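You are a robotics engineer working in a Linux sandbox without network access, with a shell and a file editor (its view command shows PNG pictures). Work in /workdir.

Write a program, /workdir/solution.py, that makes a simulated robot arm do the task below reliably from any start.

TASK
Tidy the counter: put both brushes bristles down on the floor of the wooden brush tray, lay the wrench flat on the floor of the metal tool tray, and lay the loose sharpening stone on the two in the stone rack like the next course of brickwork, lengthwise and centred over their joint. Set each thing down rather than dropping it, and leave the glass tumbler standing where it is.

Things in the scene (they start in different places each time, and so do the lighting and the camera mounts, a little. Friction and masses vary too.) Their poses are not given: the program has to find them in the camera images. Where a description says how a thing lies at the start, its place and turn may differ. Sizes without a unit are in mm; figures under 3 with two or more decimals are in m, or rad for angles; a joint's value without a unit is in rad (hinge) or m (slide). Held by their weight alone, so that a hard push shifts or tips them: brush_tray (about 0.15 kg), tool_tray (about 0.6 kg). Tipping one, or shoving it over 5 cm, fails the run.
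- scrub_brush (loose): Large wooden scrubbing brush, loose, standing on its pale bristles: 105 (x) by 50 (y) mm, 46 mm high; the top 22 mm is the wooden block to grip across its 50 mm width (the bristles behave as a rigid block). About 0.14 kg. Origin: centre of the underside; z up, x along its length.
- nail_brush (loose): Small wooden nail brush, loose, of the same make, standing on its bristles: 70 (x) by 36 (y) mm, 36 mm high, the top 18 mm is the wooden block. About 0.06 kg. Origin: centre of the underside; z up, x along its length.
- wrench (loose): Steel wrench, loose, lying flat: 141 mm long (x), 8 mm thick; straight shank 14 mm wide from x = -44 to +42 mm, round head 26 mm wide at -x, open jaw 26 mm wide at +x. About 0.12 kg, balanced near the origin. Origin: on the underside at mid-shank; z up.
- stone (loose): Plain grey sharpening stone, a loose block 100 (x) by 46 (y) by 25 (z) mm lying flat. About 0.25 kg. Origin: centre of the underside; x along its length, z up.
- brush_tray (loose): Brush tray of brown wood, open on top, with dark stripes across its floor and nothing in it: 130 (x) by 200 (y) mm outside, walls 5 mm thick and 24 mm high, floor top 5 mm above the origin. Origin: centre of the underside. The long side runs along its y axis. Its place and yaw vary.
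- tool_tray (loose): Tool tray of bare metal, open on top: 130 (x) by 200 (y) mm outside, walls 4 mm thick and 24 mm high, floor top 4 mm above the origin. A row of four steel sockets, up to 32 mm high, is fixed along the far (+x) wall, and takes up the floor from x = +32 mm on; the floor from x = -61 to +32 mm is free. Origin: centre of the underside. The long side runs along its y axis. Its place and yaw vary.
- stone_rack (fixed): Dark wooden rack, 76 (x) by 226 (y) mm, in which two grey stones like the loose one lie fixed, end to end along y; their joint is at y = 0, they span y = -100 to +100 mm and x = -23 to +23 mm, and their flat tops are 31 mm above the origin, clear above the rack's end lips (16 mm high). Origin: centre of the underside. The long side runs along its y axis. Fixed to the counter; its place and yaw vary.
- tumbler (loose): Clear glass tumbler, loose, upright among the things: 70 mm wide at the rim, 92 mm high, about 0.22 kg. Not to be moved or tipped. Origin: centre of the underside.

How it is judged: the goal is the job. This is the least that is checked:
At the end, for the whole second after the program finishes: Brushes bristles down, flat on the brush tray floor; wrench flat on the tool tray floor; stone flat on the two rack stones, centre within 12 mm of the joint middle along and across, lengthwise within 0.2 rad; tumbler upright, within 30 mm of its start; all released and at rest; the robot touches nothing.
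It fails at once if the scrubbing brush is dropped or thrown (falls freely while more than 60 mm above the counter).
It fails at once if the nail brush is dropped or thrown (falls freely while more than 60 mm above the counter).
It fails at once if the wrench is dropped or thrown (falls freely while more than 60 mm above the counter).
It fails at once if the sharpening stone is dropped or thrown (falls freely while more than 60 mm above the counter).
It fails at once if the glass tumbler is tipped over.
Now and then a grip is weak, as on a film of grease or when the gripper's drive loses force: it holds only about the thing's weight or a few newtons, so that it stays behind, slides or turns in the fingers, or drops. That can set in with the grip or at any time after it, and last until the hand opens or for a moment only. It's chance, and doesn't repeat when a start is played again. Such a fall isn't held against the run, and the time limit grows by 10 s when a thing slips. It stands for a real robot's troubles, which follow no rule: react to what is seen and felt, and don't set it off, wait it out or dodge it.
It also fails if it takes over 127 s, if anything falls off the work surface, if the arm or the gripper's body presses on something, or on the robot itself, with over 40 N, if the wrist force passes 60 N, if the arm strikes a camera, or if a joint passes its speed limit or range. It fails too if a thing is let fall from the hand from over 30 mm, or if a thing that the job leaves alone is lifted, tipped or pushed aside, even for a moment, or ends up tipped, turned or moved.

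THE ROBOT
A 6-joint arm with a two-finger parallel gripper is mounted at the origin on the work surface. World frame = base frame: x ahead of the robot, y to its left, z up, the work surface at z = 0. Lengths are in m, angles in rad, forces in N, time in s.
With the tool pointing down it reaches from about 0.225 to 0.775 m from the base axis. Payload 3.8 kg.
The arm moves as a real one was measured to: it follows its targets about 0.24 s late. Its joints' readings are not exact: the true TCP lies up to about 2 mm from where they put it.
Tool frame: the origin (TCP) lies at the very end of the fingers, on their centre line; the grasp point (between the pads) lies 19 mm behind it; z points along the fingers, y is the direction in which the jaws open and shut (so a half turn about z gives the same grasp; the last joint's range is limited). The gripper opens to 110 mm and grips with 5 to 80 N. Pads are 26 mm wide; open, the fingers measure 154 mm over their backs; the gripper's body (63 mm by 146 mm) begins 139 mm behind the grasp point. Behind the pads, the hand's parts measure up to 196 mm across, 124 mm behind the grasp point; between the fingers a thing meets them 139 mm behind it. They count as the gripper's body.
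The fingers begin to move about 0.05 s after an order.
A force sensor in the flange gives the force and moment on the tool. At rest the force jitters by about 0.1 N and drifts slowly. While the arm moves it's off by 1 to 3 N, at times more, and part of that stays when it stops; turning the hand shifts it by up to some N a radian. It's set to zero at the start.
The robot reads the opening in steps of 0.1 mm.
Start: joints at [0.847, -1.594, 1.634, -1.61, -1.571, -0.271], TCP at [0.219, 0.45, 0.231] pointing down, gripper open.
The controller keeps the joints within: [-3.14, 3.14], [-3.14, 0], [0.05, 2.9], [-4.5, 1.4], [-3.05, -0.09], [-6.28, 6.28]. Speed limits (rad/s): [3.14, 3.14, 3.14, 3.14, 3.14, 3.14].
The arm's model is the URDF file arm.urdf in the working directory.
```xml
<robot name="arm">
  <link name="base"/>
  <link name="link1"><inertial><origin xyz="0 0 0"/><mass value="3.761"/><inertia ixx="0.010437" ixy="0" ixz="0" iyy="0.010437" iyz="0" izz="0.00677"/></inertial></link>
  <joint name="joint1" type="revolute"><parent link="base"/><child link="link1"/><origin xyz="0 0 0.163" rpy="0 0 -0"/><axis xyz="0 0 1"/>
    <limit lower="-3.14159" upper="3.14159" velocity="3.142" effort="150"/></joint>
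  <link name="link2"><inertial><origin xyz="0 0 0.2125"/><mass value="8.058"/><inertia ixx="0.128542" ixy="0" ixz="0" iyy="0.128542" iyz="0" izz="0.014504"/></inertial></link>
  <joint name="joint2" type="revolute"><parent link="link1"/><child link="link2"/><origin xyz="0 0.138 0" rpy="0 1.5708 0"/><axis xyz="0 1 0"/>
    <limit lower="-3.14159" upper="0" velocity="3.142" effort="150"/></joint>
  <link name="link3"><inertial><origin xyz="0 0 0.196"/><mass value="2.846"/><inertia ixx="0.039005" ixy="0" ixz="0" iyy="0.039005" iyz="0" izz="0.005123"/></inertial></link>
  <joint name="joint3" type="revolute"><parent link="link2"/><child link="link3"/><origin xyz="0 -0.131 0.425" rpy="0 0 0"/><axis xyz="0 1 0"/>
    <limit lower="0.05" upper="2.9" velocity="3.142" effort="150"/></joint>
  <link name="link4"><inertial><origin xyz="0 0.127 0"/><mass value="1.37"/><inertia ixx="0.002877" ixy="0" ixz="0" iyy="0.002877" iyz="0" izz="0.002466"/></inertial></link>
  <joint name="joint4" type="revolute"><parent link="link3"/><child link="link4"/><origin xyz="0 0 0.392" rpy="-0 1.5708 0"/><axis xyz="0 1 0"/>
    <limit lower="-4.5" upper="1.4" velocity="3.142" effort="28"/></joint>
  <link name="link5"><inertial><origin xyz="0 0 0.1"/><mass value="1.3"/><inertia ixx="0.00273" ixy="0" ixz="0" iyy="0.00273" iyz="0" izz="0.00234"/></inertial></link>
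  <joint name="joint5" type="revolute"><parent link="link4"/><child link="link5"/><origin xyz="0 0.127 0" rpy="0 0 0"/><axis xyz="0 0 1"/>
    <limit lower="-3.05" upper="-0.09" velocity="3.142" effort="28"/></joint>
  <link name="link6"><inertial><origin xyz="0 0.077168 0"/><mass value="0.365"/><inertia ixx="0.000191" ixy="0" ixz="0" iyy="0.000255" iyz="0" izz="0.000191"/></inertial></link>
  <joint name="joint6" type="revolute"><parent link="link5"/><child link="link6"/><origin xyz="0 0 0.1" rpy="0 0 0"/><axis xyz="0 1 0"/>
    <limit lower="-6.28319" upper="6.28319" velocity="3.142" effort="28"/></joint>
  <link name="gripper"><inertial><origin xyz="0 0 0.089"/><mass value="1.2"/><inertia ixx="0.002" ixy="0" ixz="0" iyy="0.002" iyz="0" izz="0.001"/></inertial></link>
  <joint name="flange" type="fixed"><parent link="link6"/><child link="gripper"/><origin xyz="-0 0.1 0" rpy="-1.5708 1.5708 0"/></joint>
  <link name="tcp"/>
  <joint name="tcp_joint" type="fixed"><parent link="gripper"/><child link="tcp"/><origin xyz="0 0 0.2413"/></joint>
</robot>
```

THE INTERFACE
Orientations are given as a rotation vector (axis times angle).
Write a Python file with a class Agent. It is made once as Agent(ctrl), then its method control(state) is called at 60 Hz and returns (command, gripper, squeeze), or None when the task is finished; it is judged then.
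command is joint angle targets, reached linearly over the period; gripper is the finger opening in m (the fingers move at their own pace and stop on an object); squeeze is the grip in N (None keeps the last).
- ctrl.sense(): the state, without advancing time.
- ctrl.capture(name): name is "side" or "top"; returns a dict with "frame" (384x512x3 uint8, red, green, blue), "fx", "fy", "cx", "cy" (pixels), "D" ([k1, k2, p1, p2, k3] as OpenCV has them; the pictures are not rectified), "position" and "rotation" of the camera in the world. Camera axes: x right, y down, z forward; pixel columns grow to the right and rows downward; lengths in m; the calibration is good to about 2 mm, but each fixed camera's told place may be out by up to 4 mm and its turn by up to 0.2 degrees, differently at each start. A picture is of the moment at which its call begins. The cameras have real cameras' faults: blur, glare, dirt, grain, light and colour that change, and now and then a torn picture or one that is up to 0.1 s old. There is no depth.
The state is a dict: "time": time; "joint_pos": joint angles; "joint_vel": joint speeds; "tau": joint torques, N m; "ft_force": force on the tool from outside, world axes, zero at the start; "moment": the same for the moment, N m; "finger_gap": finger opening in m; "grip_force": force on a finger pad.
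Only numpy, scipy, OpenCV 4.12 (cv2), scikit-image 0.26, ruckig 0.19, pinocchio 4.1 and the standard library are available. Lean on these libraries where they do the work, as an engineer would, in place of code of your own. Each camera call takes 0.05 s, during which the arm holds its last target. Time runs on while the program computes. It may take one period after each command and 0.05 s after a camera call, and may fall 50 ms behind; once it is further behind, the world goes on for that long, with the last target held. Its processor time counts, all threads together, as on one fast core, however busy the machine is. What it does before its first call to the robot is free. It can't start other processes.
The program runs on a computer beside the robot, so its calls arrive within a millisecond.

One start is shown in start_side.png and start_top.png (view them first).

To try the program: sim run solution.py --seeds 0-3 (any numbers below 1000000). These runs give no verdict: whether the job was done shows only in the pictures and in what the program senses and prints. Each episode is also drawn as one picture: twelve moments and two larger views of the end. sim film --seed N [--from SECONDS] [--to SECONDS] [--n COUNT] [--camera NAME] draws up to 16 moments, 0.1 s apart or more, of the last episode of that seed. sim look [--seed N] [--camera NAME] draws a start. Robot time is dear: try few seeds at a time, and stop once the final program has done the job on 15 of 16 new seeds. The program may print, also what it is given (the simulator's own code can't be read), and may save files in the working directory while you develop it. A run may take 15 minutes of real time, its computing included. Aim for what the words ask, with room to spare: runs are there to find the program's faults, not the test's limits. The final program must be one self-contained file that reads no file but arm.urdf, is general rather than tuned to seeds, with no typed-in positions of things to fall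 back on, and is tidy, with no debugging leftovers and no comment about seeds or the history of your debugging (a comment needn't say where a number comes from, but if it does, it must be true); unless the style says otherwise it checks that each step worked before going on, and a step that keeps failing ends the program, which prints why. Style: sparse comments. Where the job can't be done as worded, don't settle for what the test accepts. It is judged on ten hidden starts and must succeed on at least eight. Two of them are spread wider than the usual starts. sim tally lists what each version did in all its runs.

View /workdir/start_side.png

View /workdir/start_top.png

```bash
cd /workdir; ls -la; sim --help; sim run --help; sim look --help; sim film --help; nproc; python -V
```

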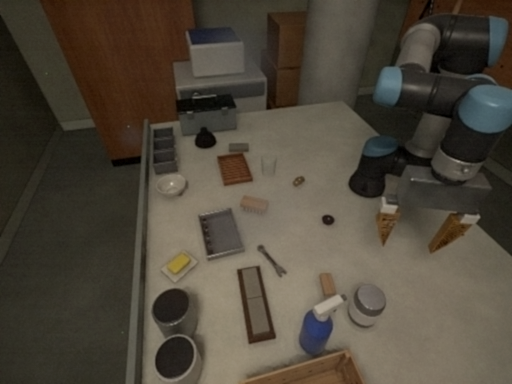

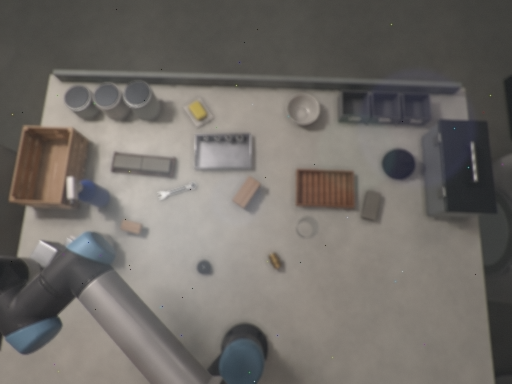

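```text
total 432
drwxr-xr-x  3 agent agent   4096 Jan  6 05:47 .
drwxr-xr-x 23 root  root    4096 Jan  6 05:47 ..
-rw-r--r--  1 agent agent   2853 Jan  1  1970 arm.urdf
drwxr-xr-x  2 agent agent   4096 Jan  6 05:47 pics
-rw-r--r--  1 agent agent 222325 Jan  1  1970 start_side.png
-rw-r--r--  1 agent agent 197017 Jan  1  1970 start_top.png
usage: sim [-h] {run,look,film,tally} ...

positional arguments:
  {run,look,film,tally}

options:
  -h, --help            show this help message and exit
usage: sim run [-h] [--seeds SEEDS] [--film] program

positional arguments:
  program

options:
  -h, --help     show this help message and exit
  --seeds SEEDS
  --film
usage: sim look [-h] [--seed SEED] [--camera CAMERA]

options:
  -h, --help       show this help message and exit
  --seed SEED
  --camera CAMERA
usage: sim film [-h] [--seed SEED] [--from START] [--to STOP] [--n N]
                [--camera CAMERA]

options:
  -h, --help       show this help message and exit
  --seed SEED
  --from START
  --to STOP
  --n N
  --camera CAMERA
4
Python 3.13.15
```

```bash
cd /workdir; for s in 1 2 3; do sim look --seed $s; done; ls -la pics; sim tally; python -c "
import cv2
for n in ['top','side']:
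    a=cv2.imread(f'start_{n}.png'); cv2.imwrite(f'/tmp/{n}.png',cv2.resize(a,None,fx=3,fy=3,interpolation=cv2.INTER_CUBIC))"
```

View /tmp/top.png

View /tmp/side.png

```text
picture: /workdir/pics/look_1.png
picture: /workdir/pics/look_2.png
picture: /workdir/pics/look_3.png
total 648
drwxr-xr-x 2 agent agent   4096 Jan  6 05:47 .
drwxr-xr-x 3 agent agent   4096 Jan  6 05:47 ..
-rw-r--r-- 1 agent agent 222504 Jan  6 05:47 look_1.png
-rw-r--r-- 1 agent agent 214421 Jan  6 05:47 look_2.png
-rw-r--r-- 1 agent agent 209905 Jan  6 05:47 look_3.png
no runs yet
```

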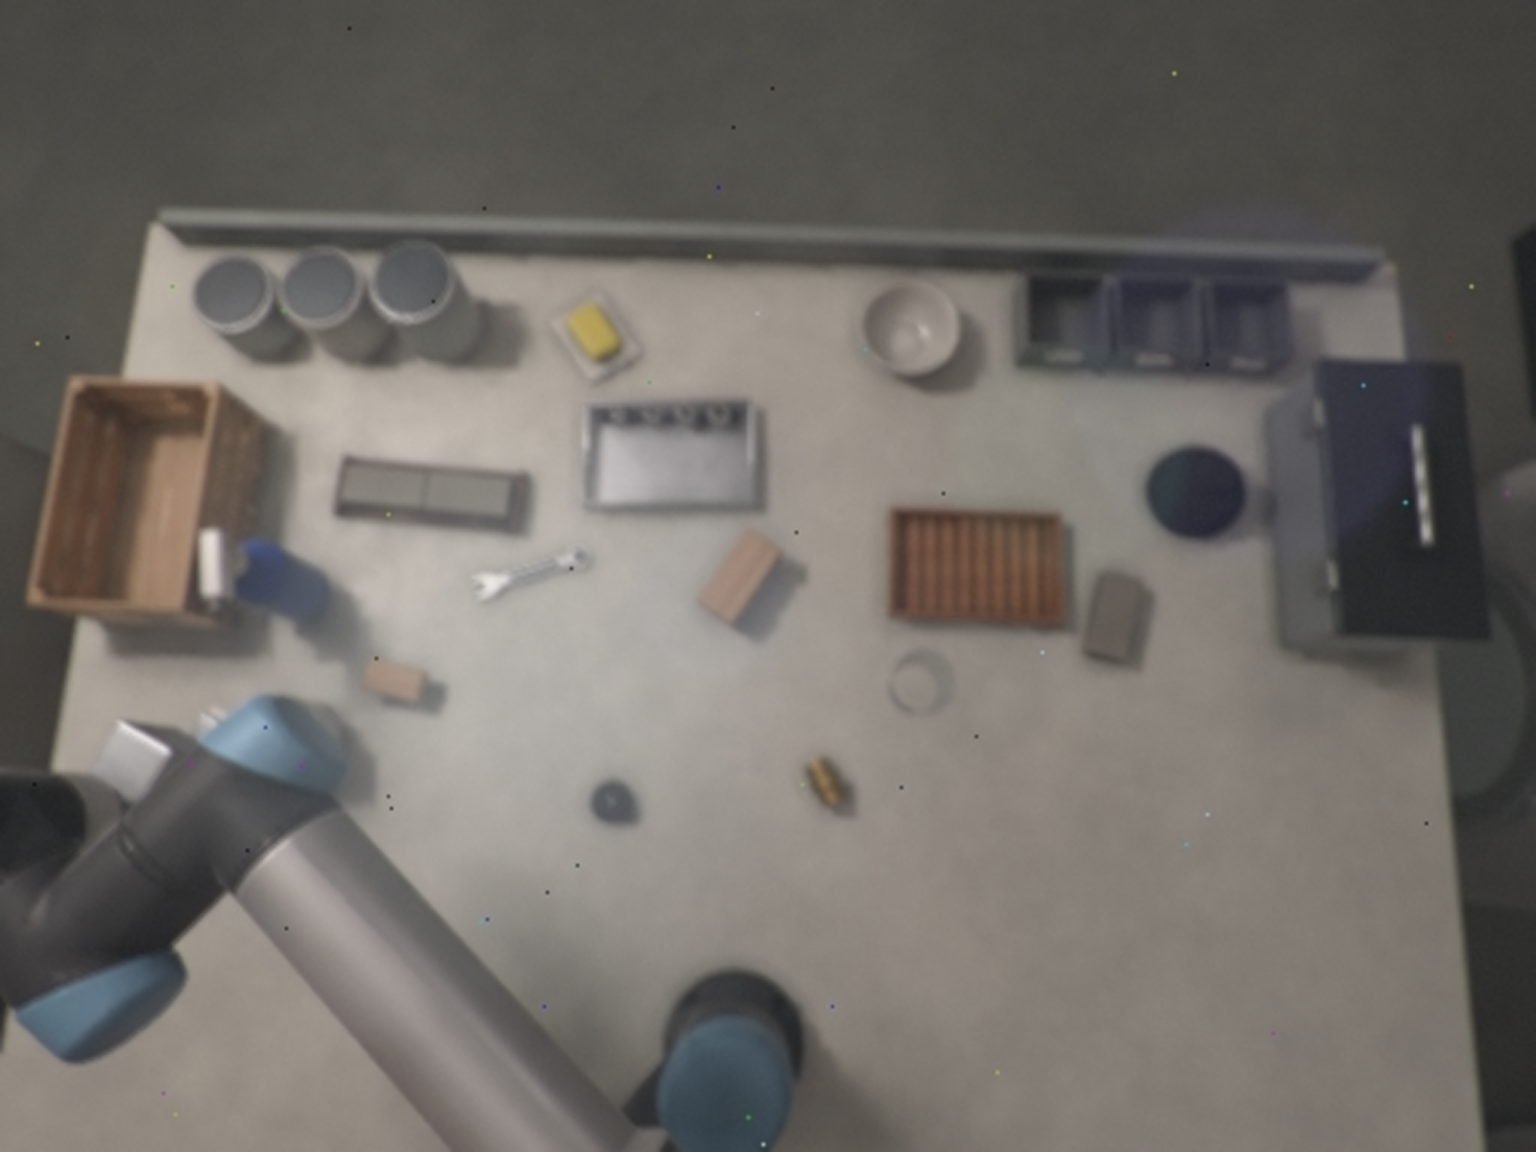

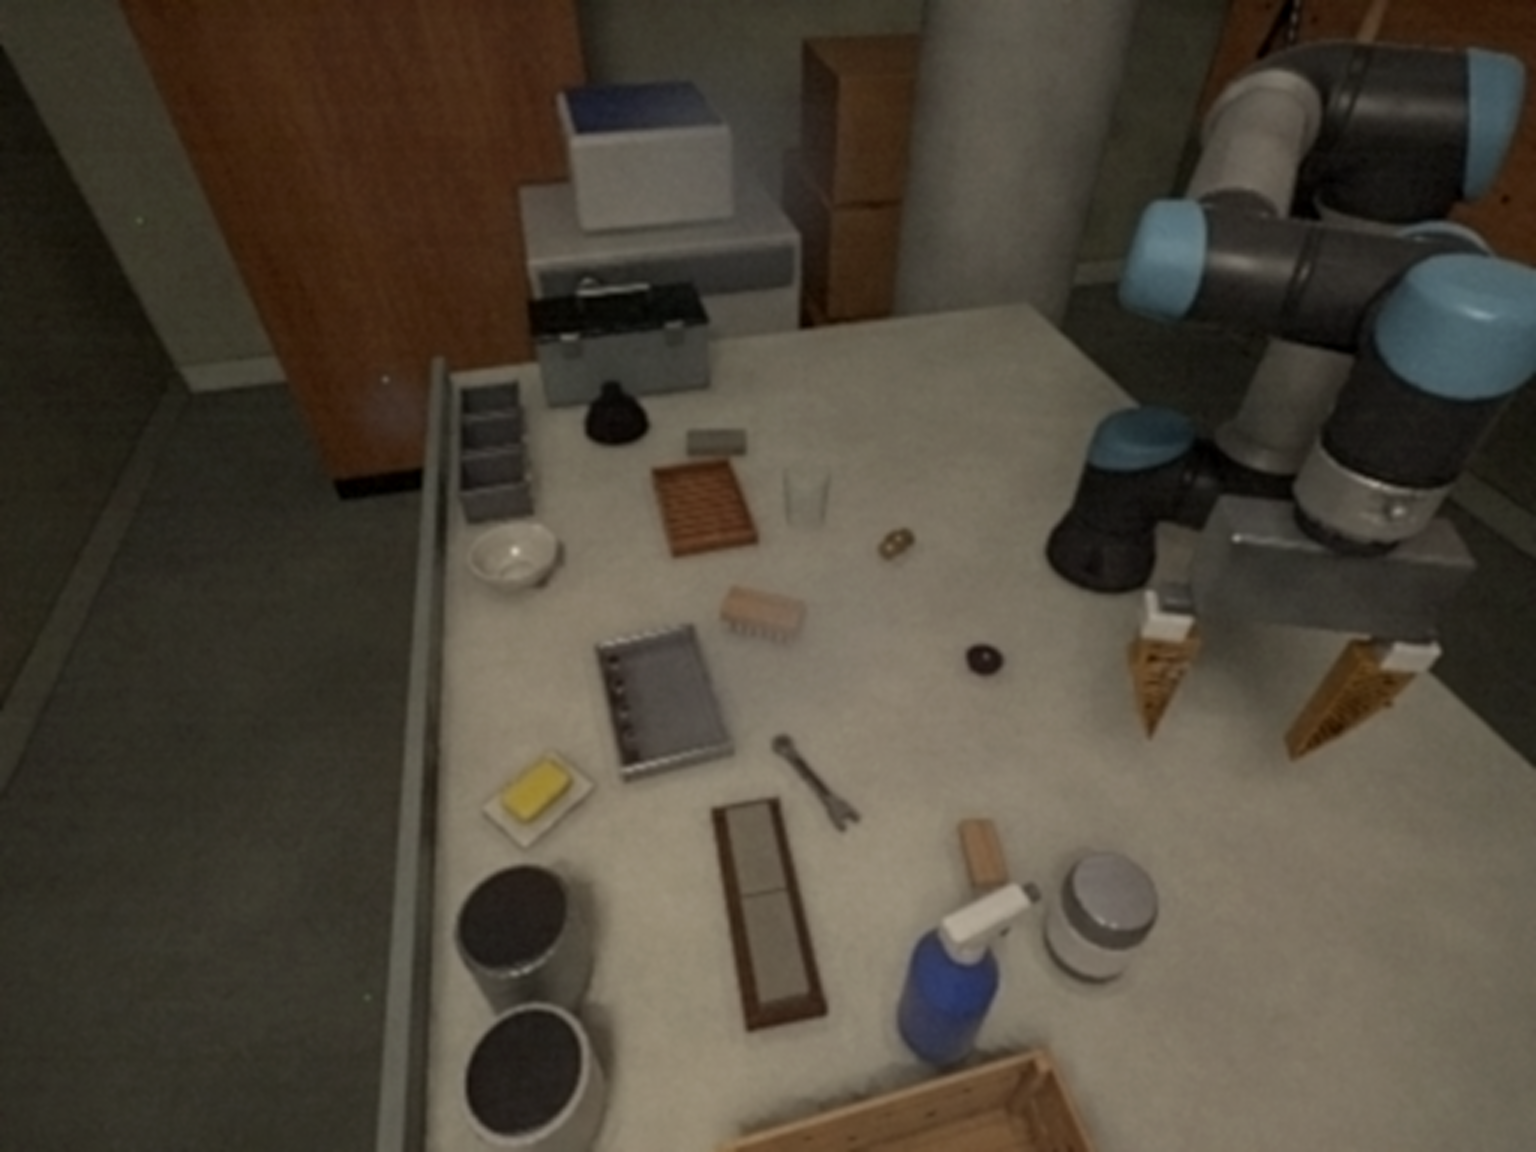

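```bash
cd /workdir; for s in $(seq 0 23); do for c in top side; do sim look --seed $s --camera $c >/dev/null; ls pics | head -0; cp $(ls -t pics/*.png | head -1) /tmp/l_${s}_$c.png; done; done; ls pics; python -c "
import cv2,numpy as np
print(cv2.imread('/tmp/l_0_top.png').shape)
for c in ['top','side']:
  for k in range(2):
    I=[cv2.imread(f'/tmp/l_{s}_{c}.png') for s in range(12*k,12*k+12)]
    cv2.imwrite(f'/tmp/m_{c}{k}.png',np.vstack([np.hstack(I[i*3:i*3+3]) for i in range(4)]))
"
```

View /tmp/m_top0.png

View /tmp/m_side0.png

```text
look_1.png
look_10.png
look_11.png
look_12.png
look_13.png
look_14.png
look_15.png
look_16.png
look_17.png
look_18.png
look_19.png
look_2.png
look_20.png
look_21.png
look_22.png
look_23.png
look_24.png
look_25.png
look_26.png
look_27.png
look_28.png
look_29.png
look_3.png
look_30.png
look_31.png
look_32.png
look_33.png
look_34.png
look_35.png
look_36.png
look_37.png
look_38.png
look_39.png
look_4.png
look_40.png
look_41.png
look_42.png
look_43.png
look_44.png
look_45.png
look_46.png
look_47.png
look_48.png
look_49.png
look_5.png
look_50.png
look_51.png
look_6.png
look_7.png
look_8.png
look_9.png
(384, 512, 3)
```

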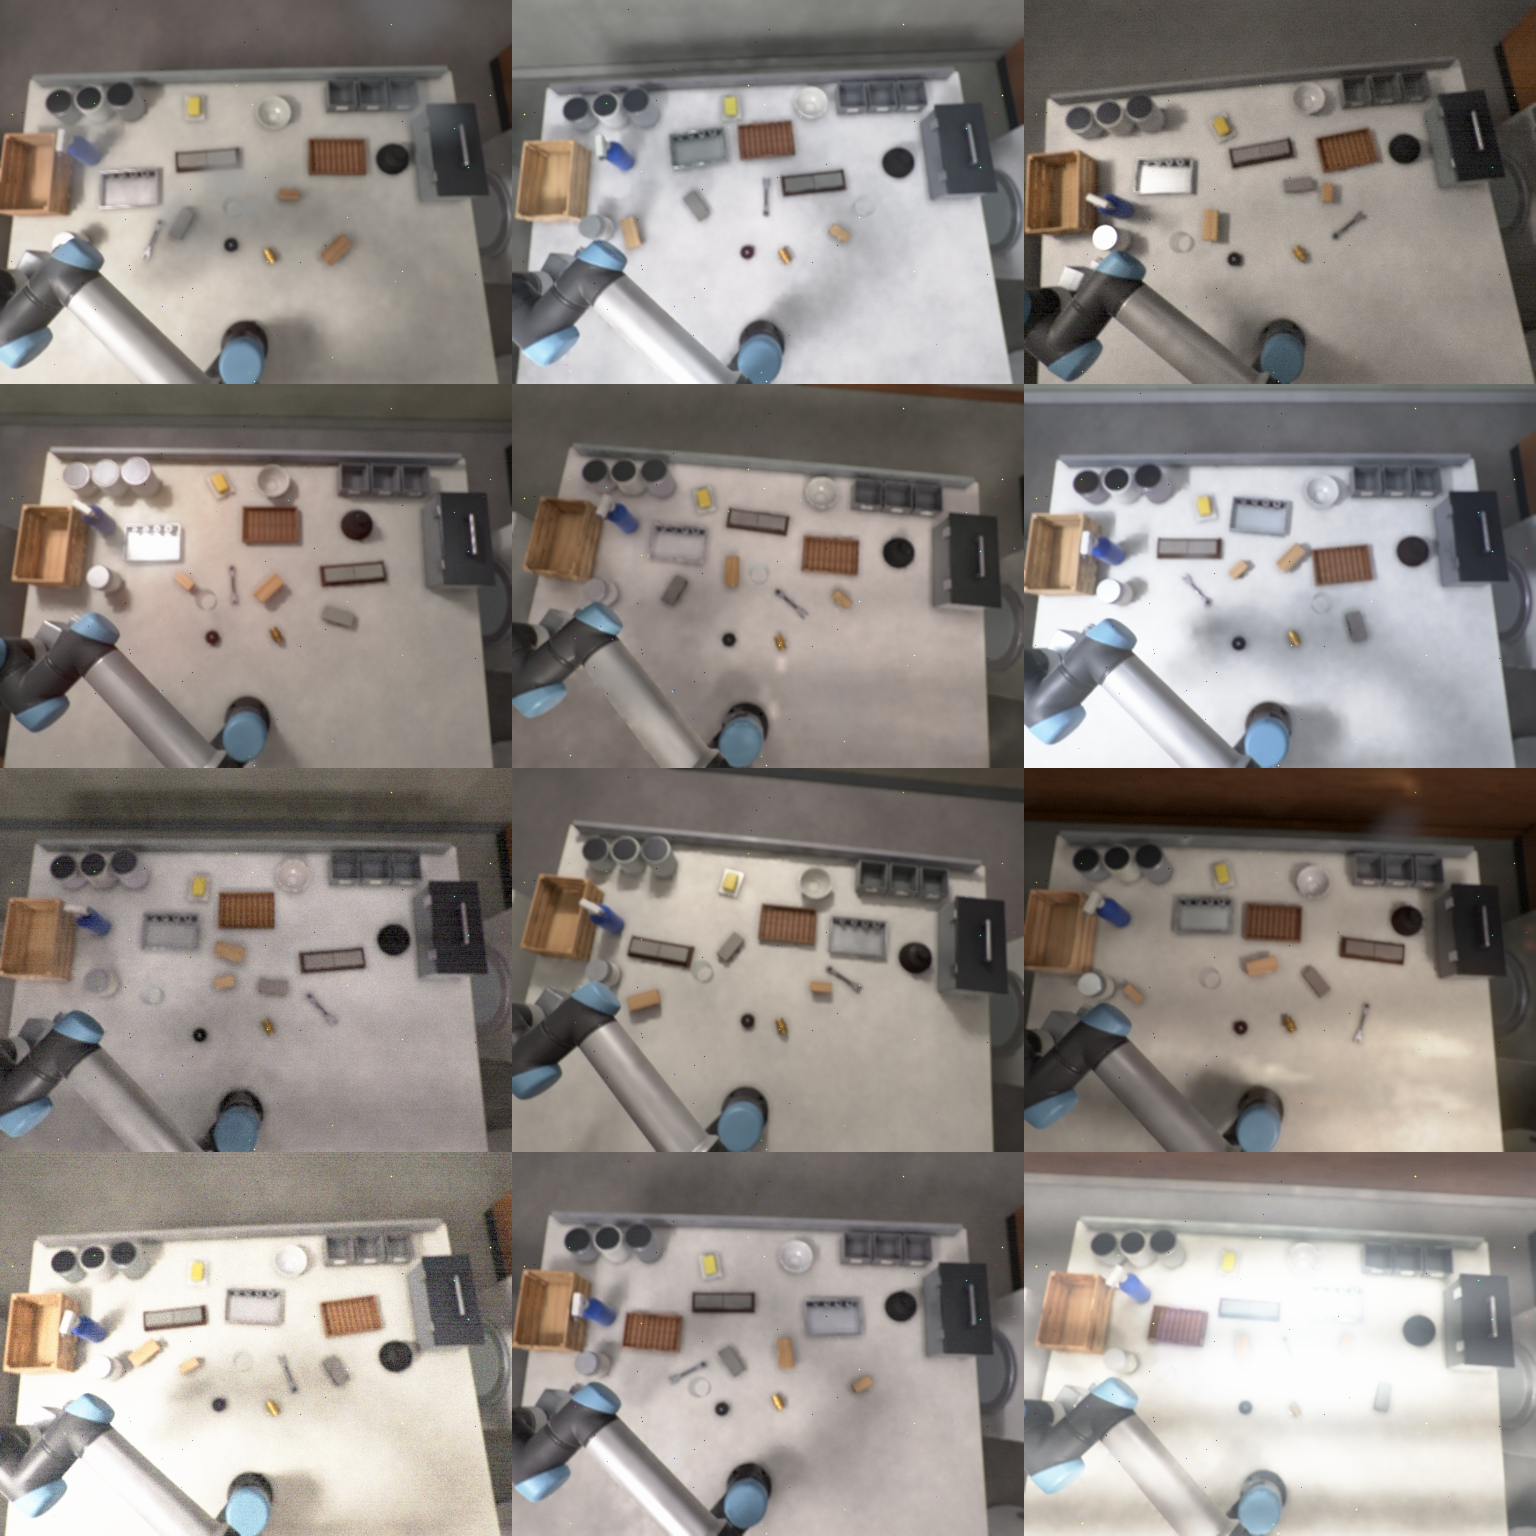

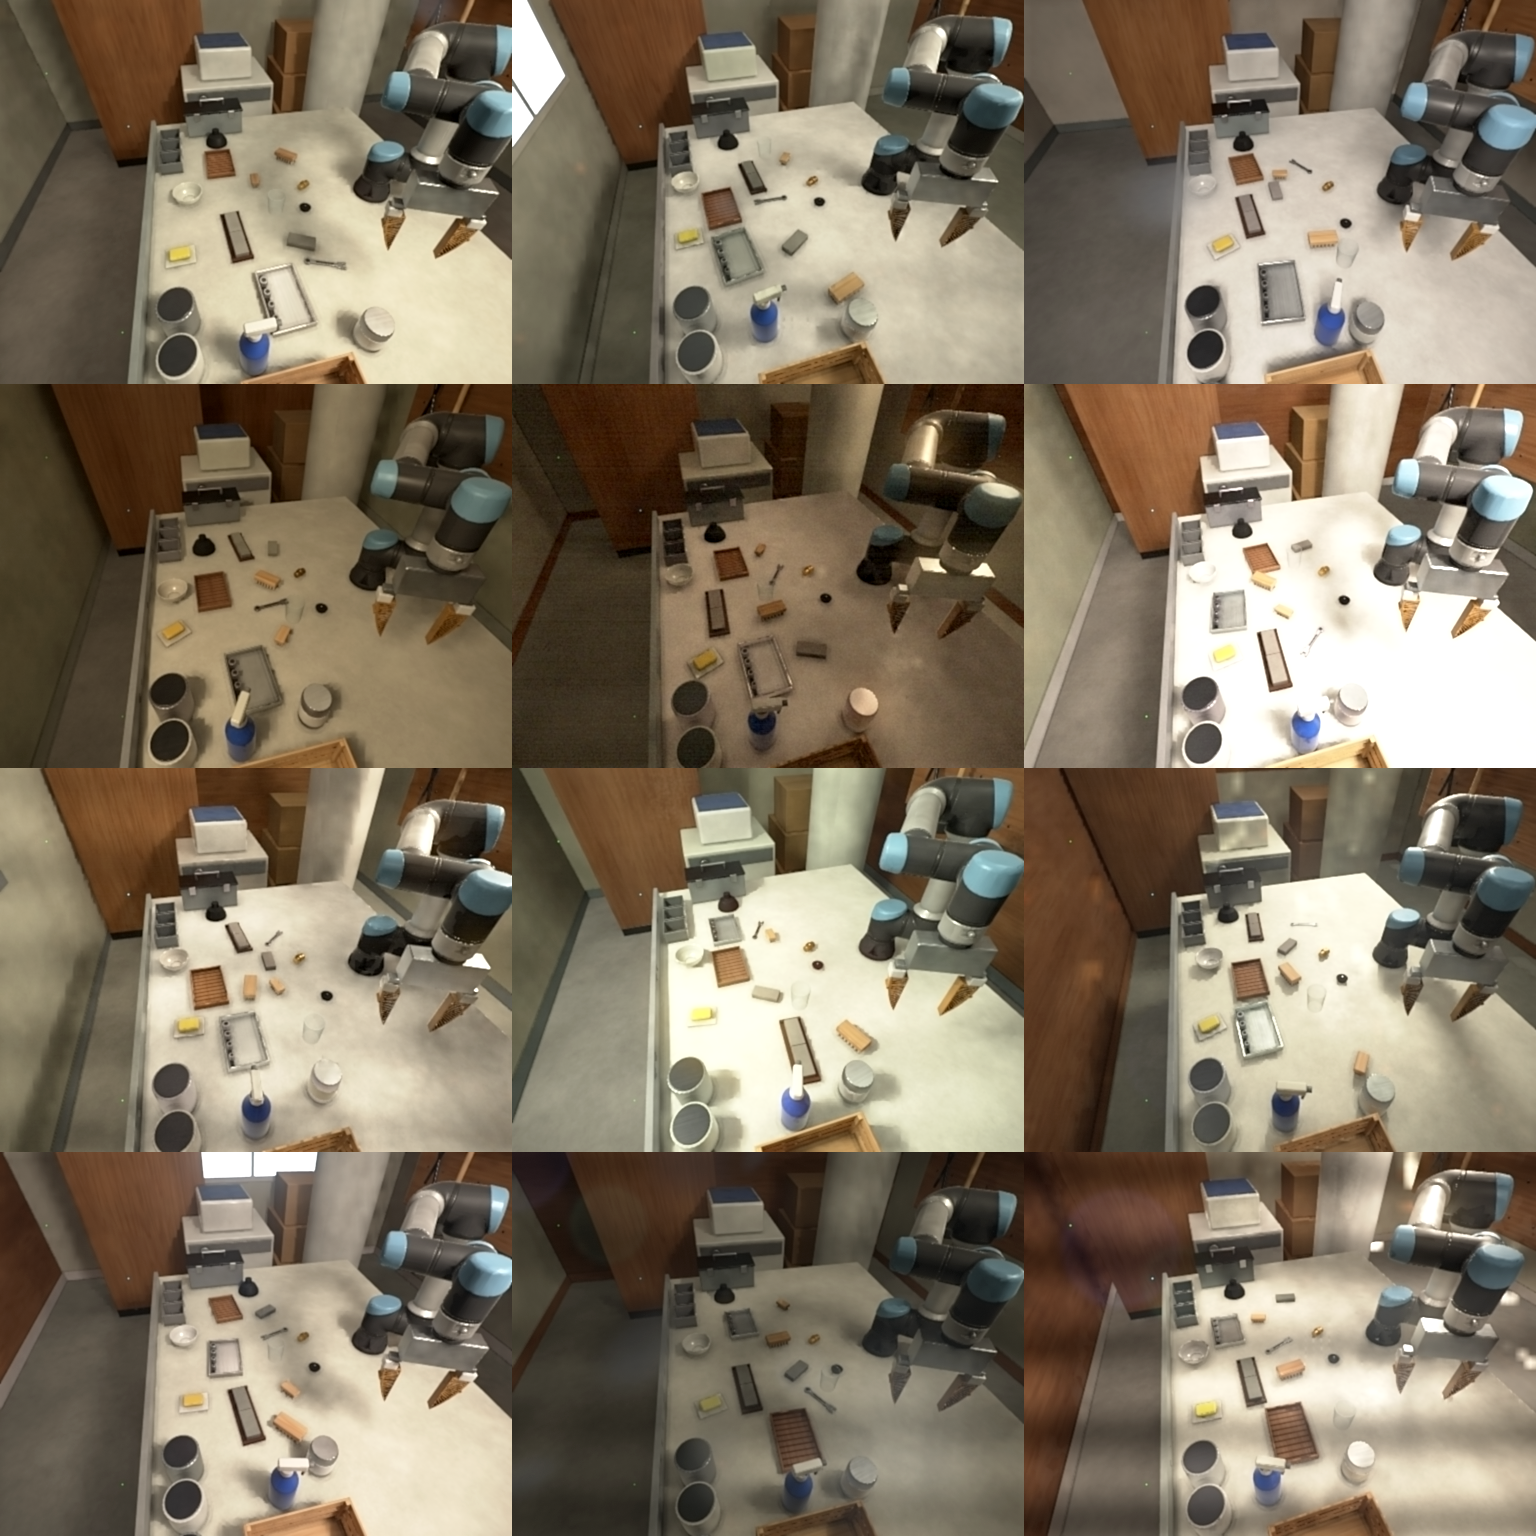

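View /tmp/m_top1.png

View /tmp/m_side1.png

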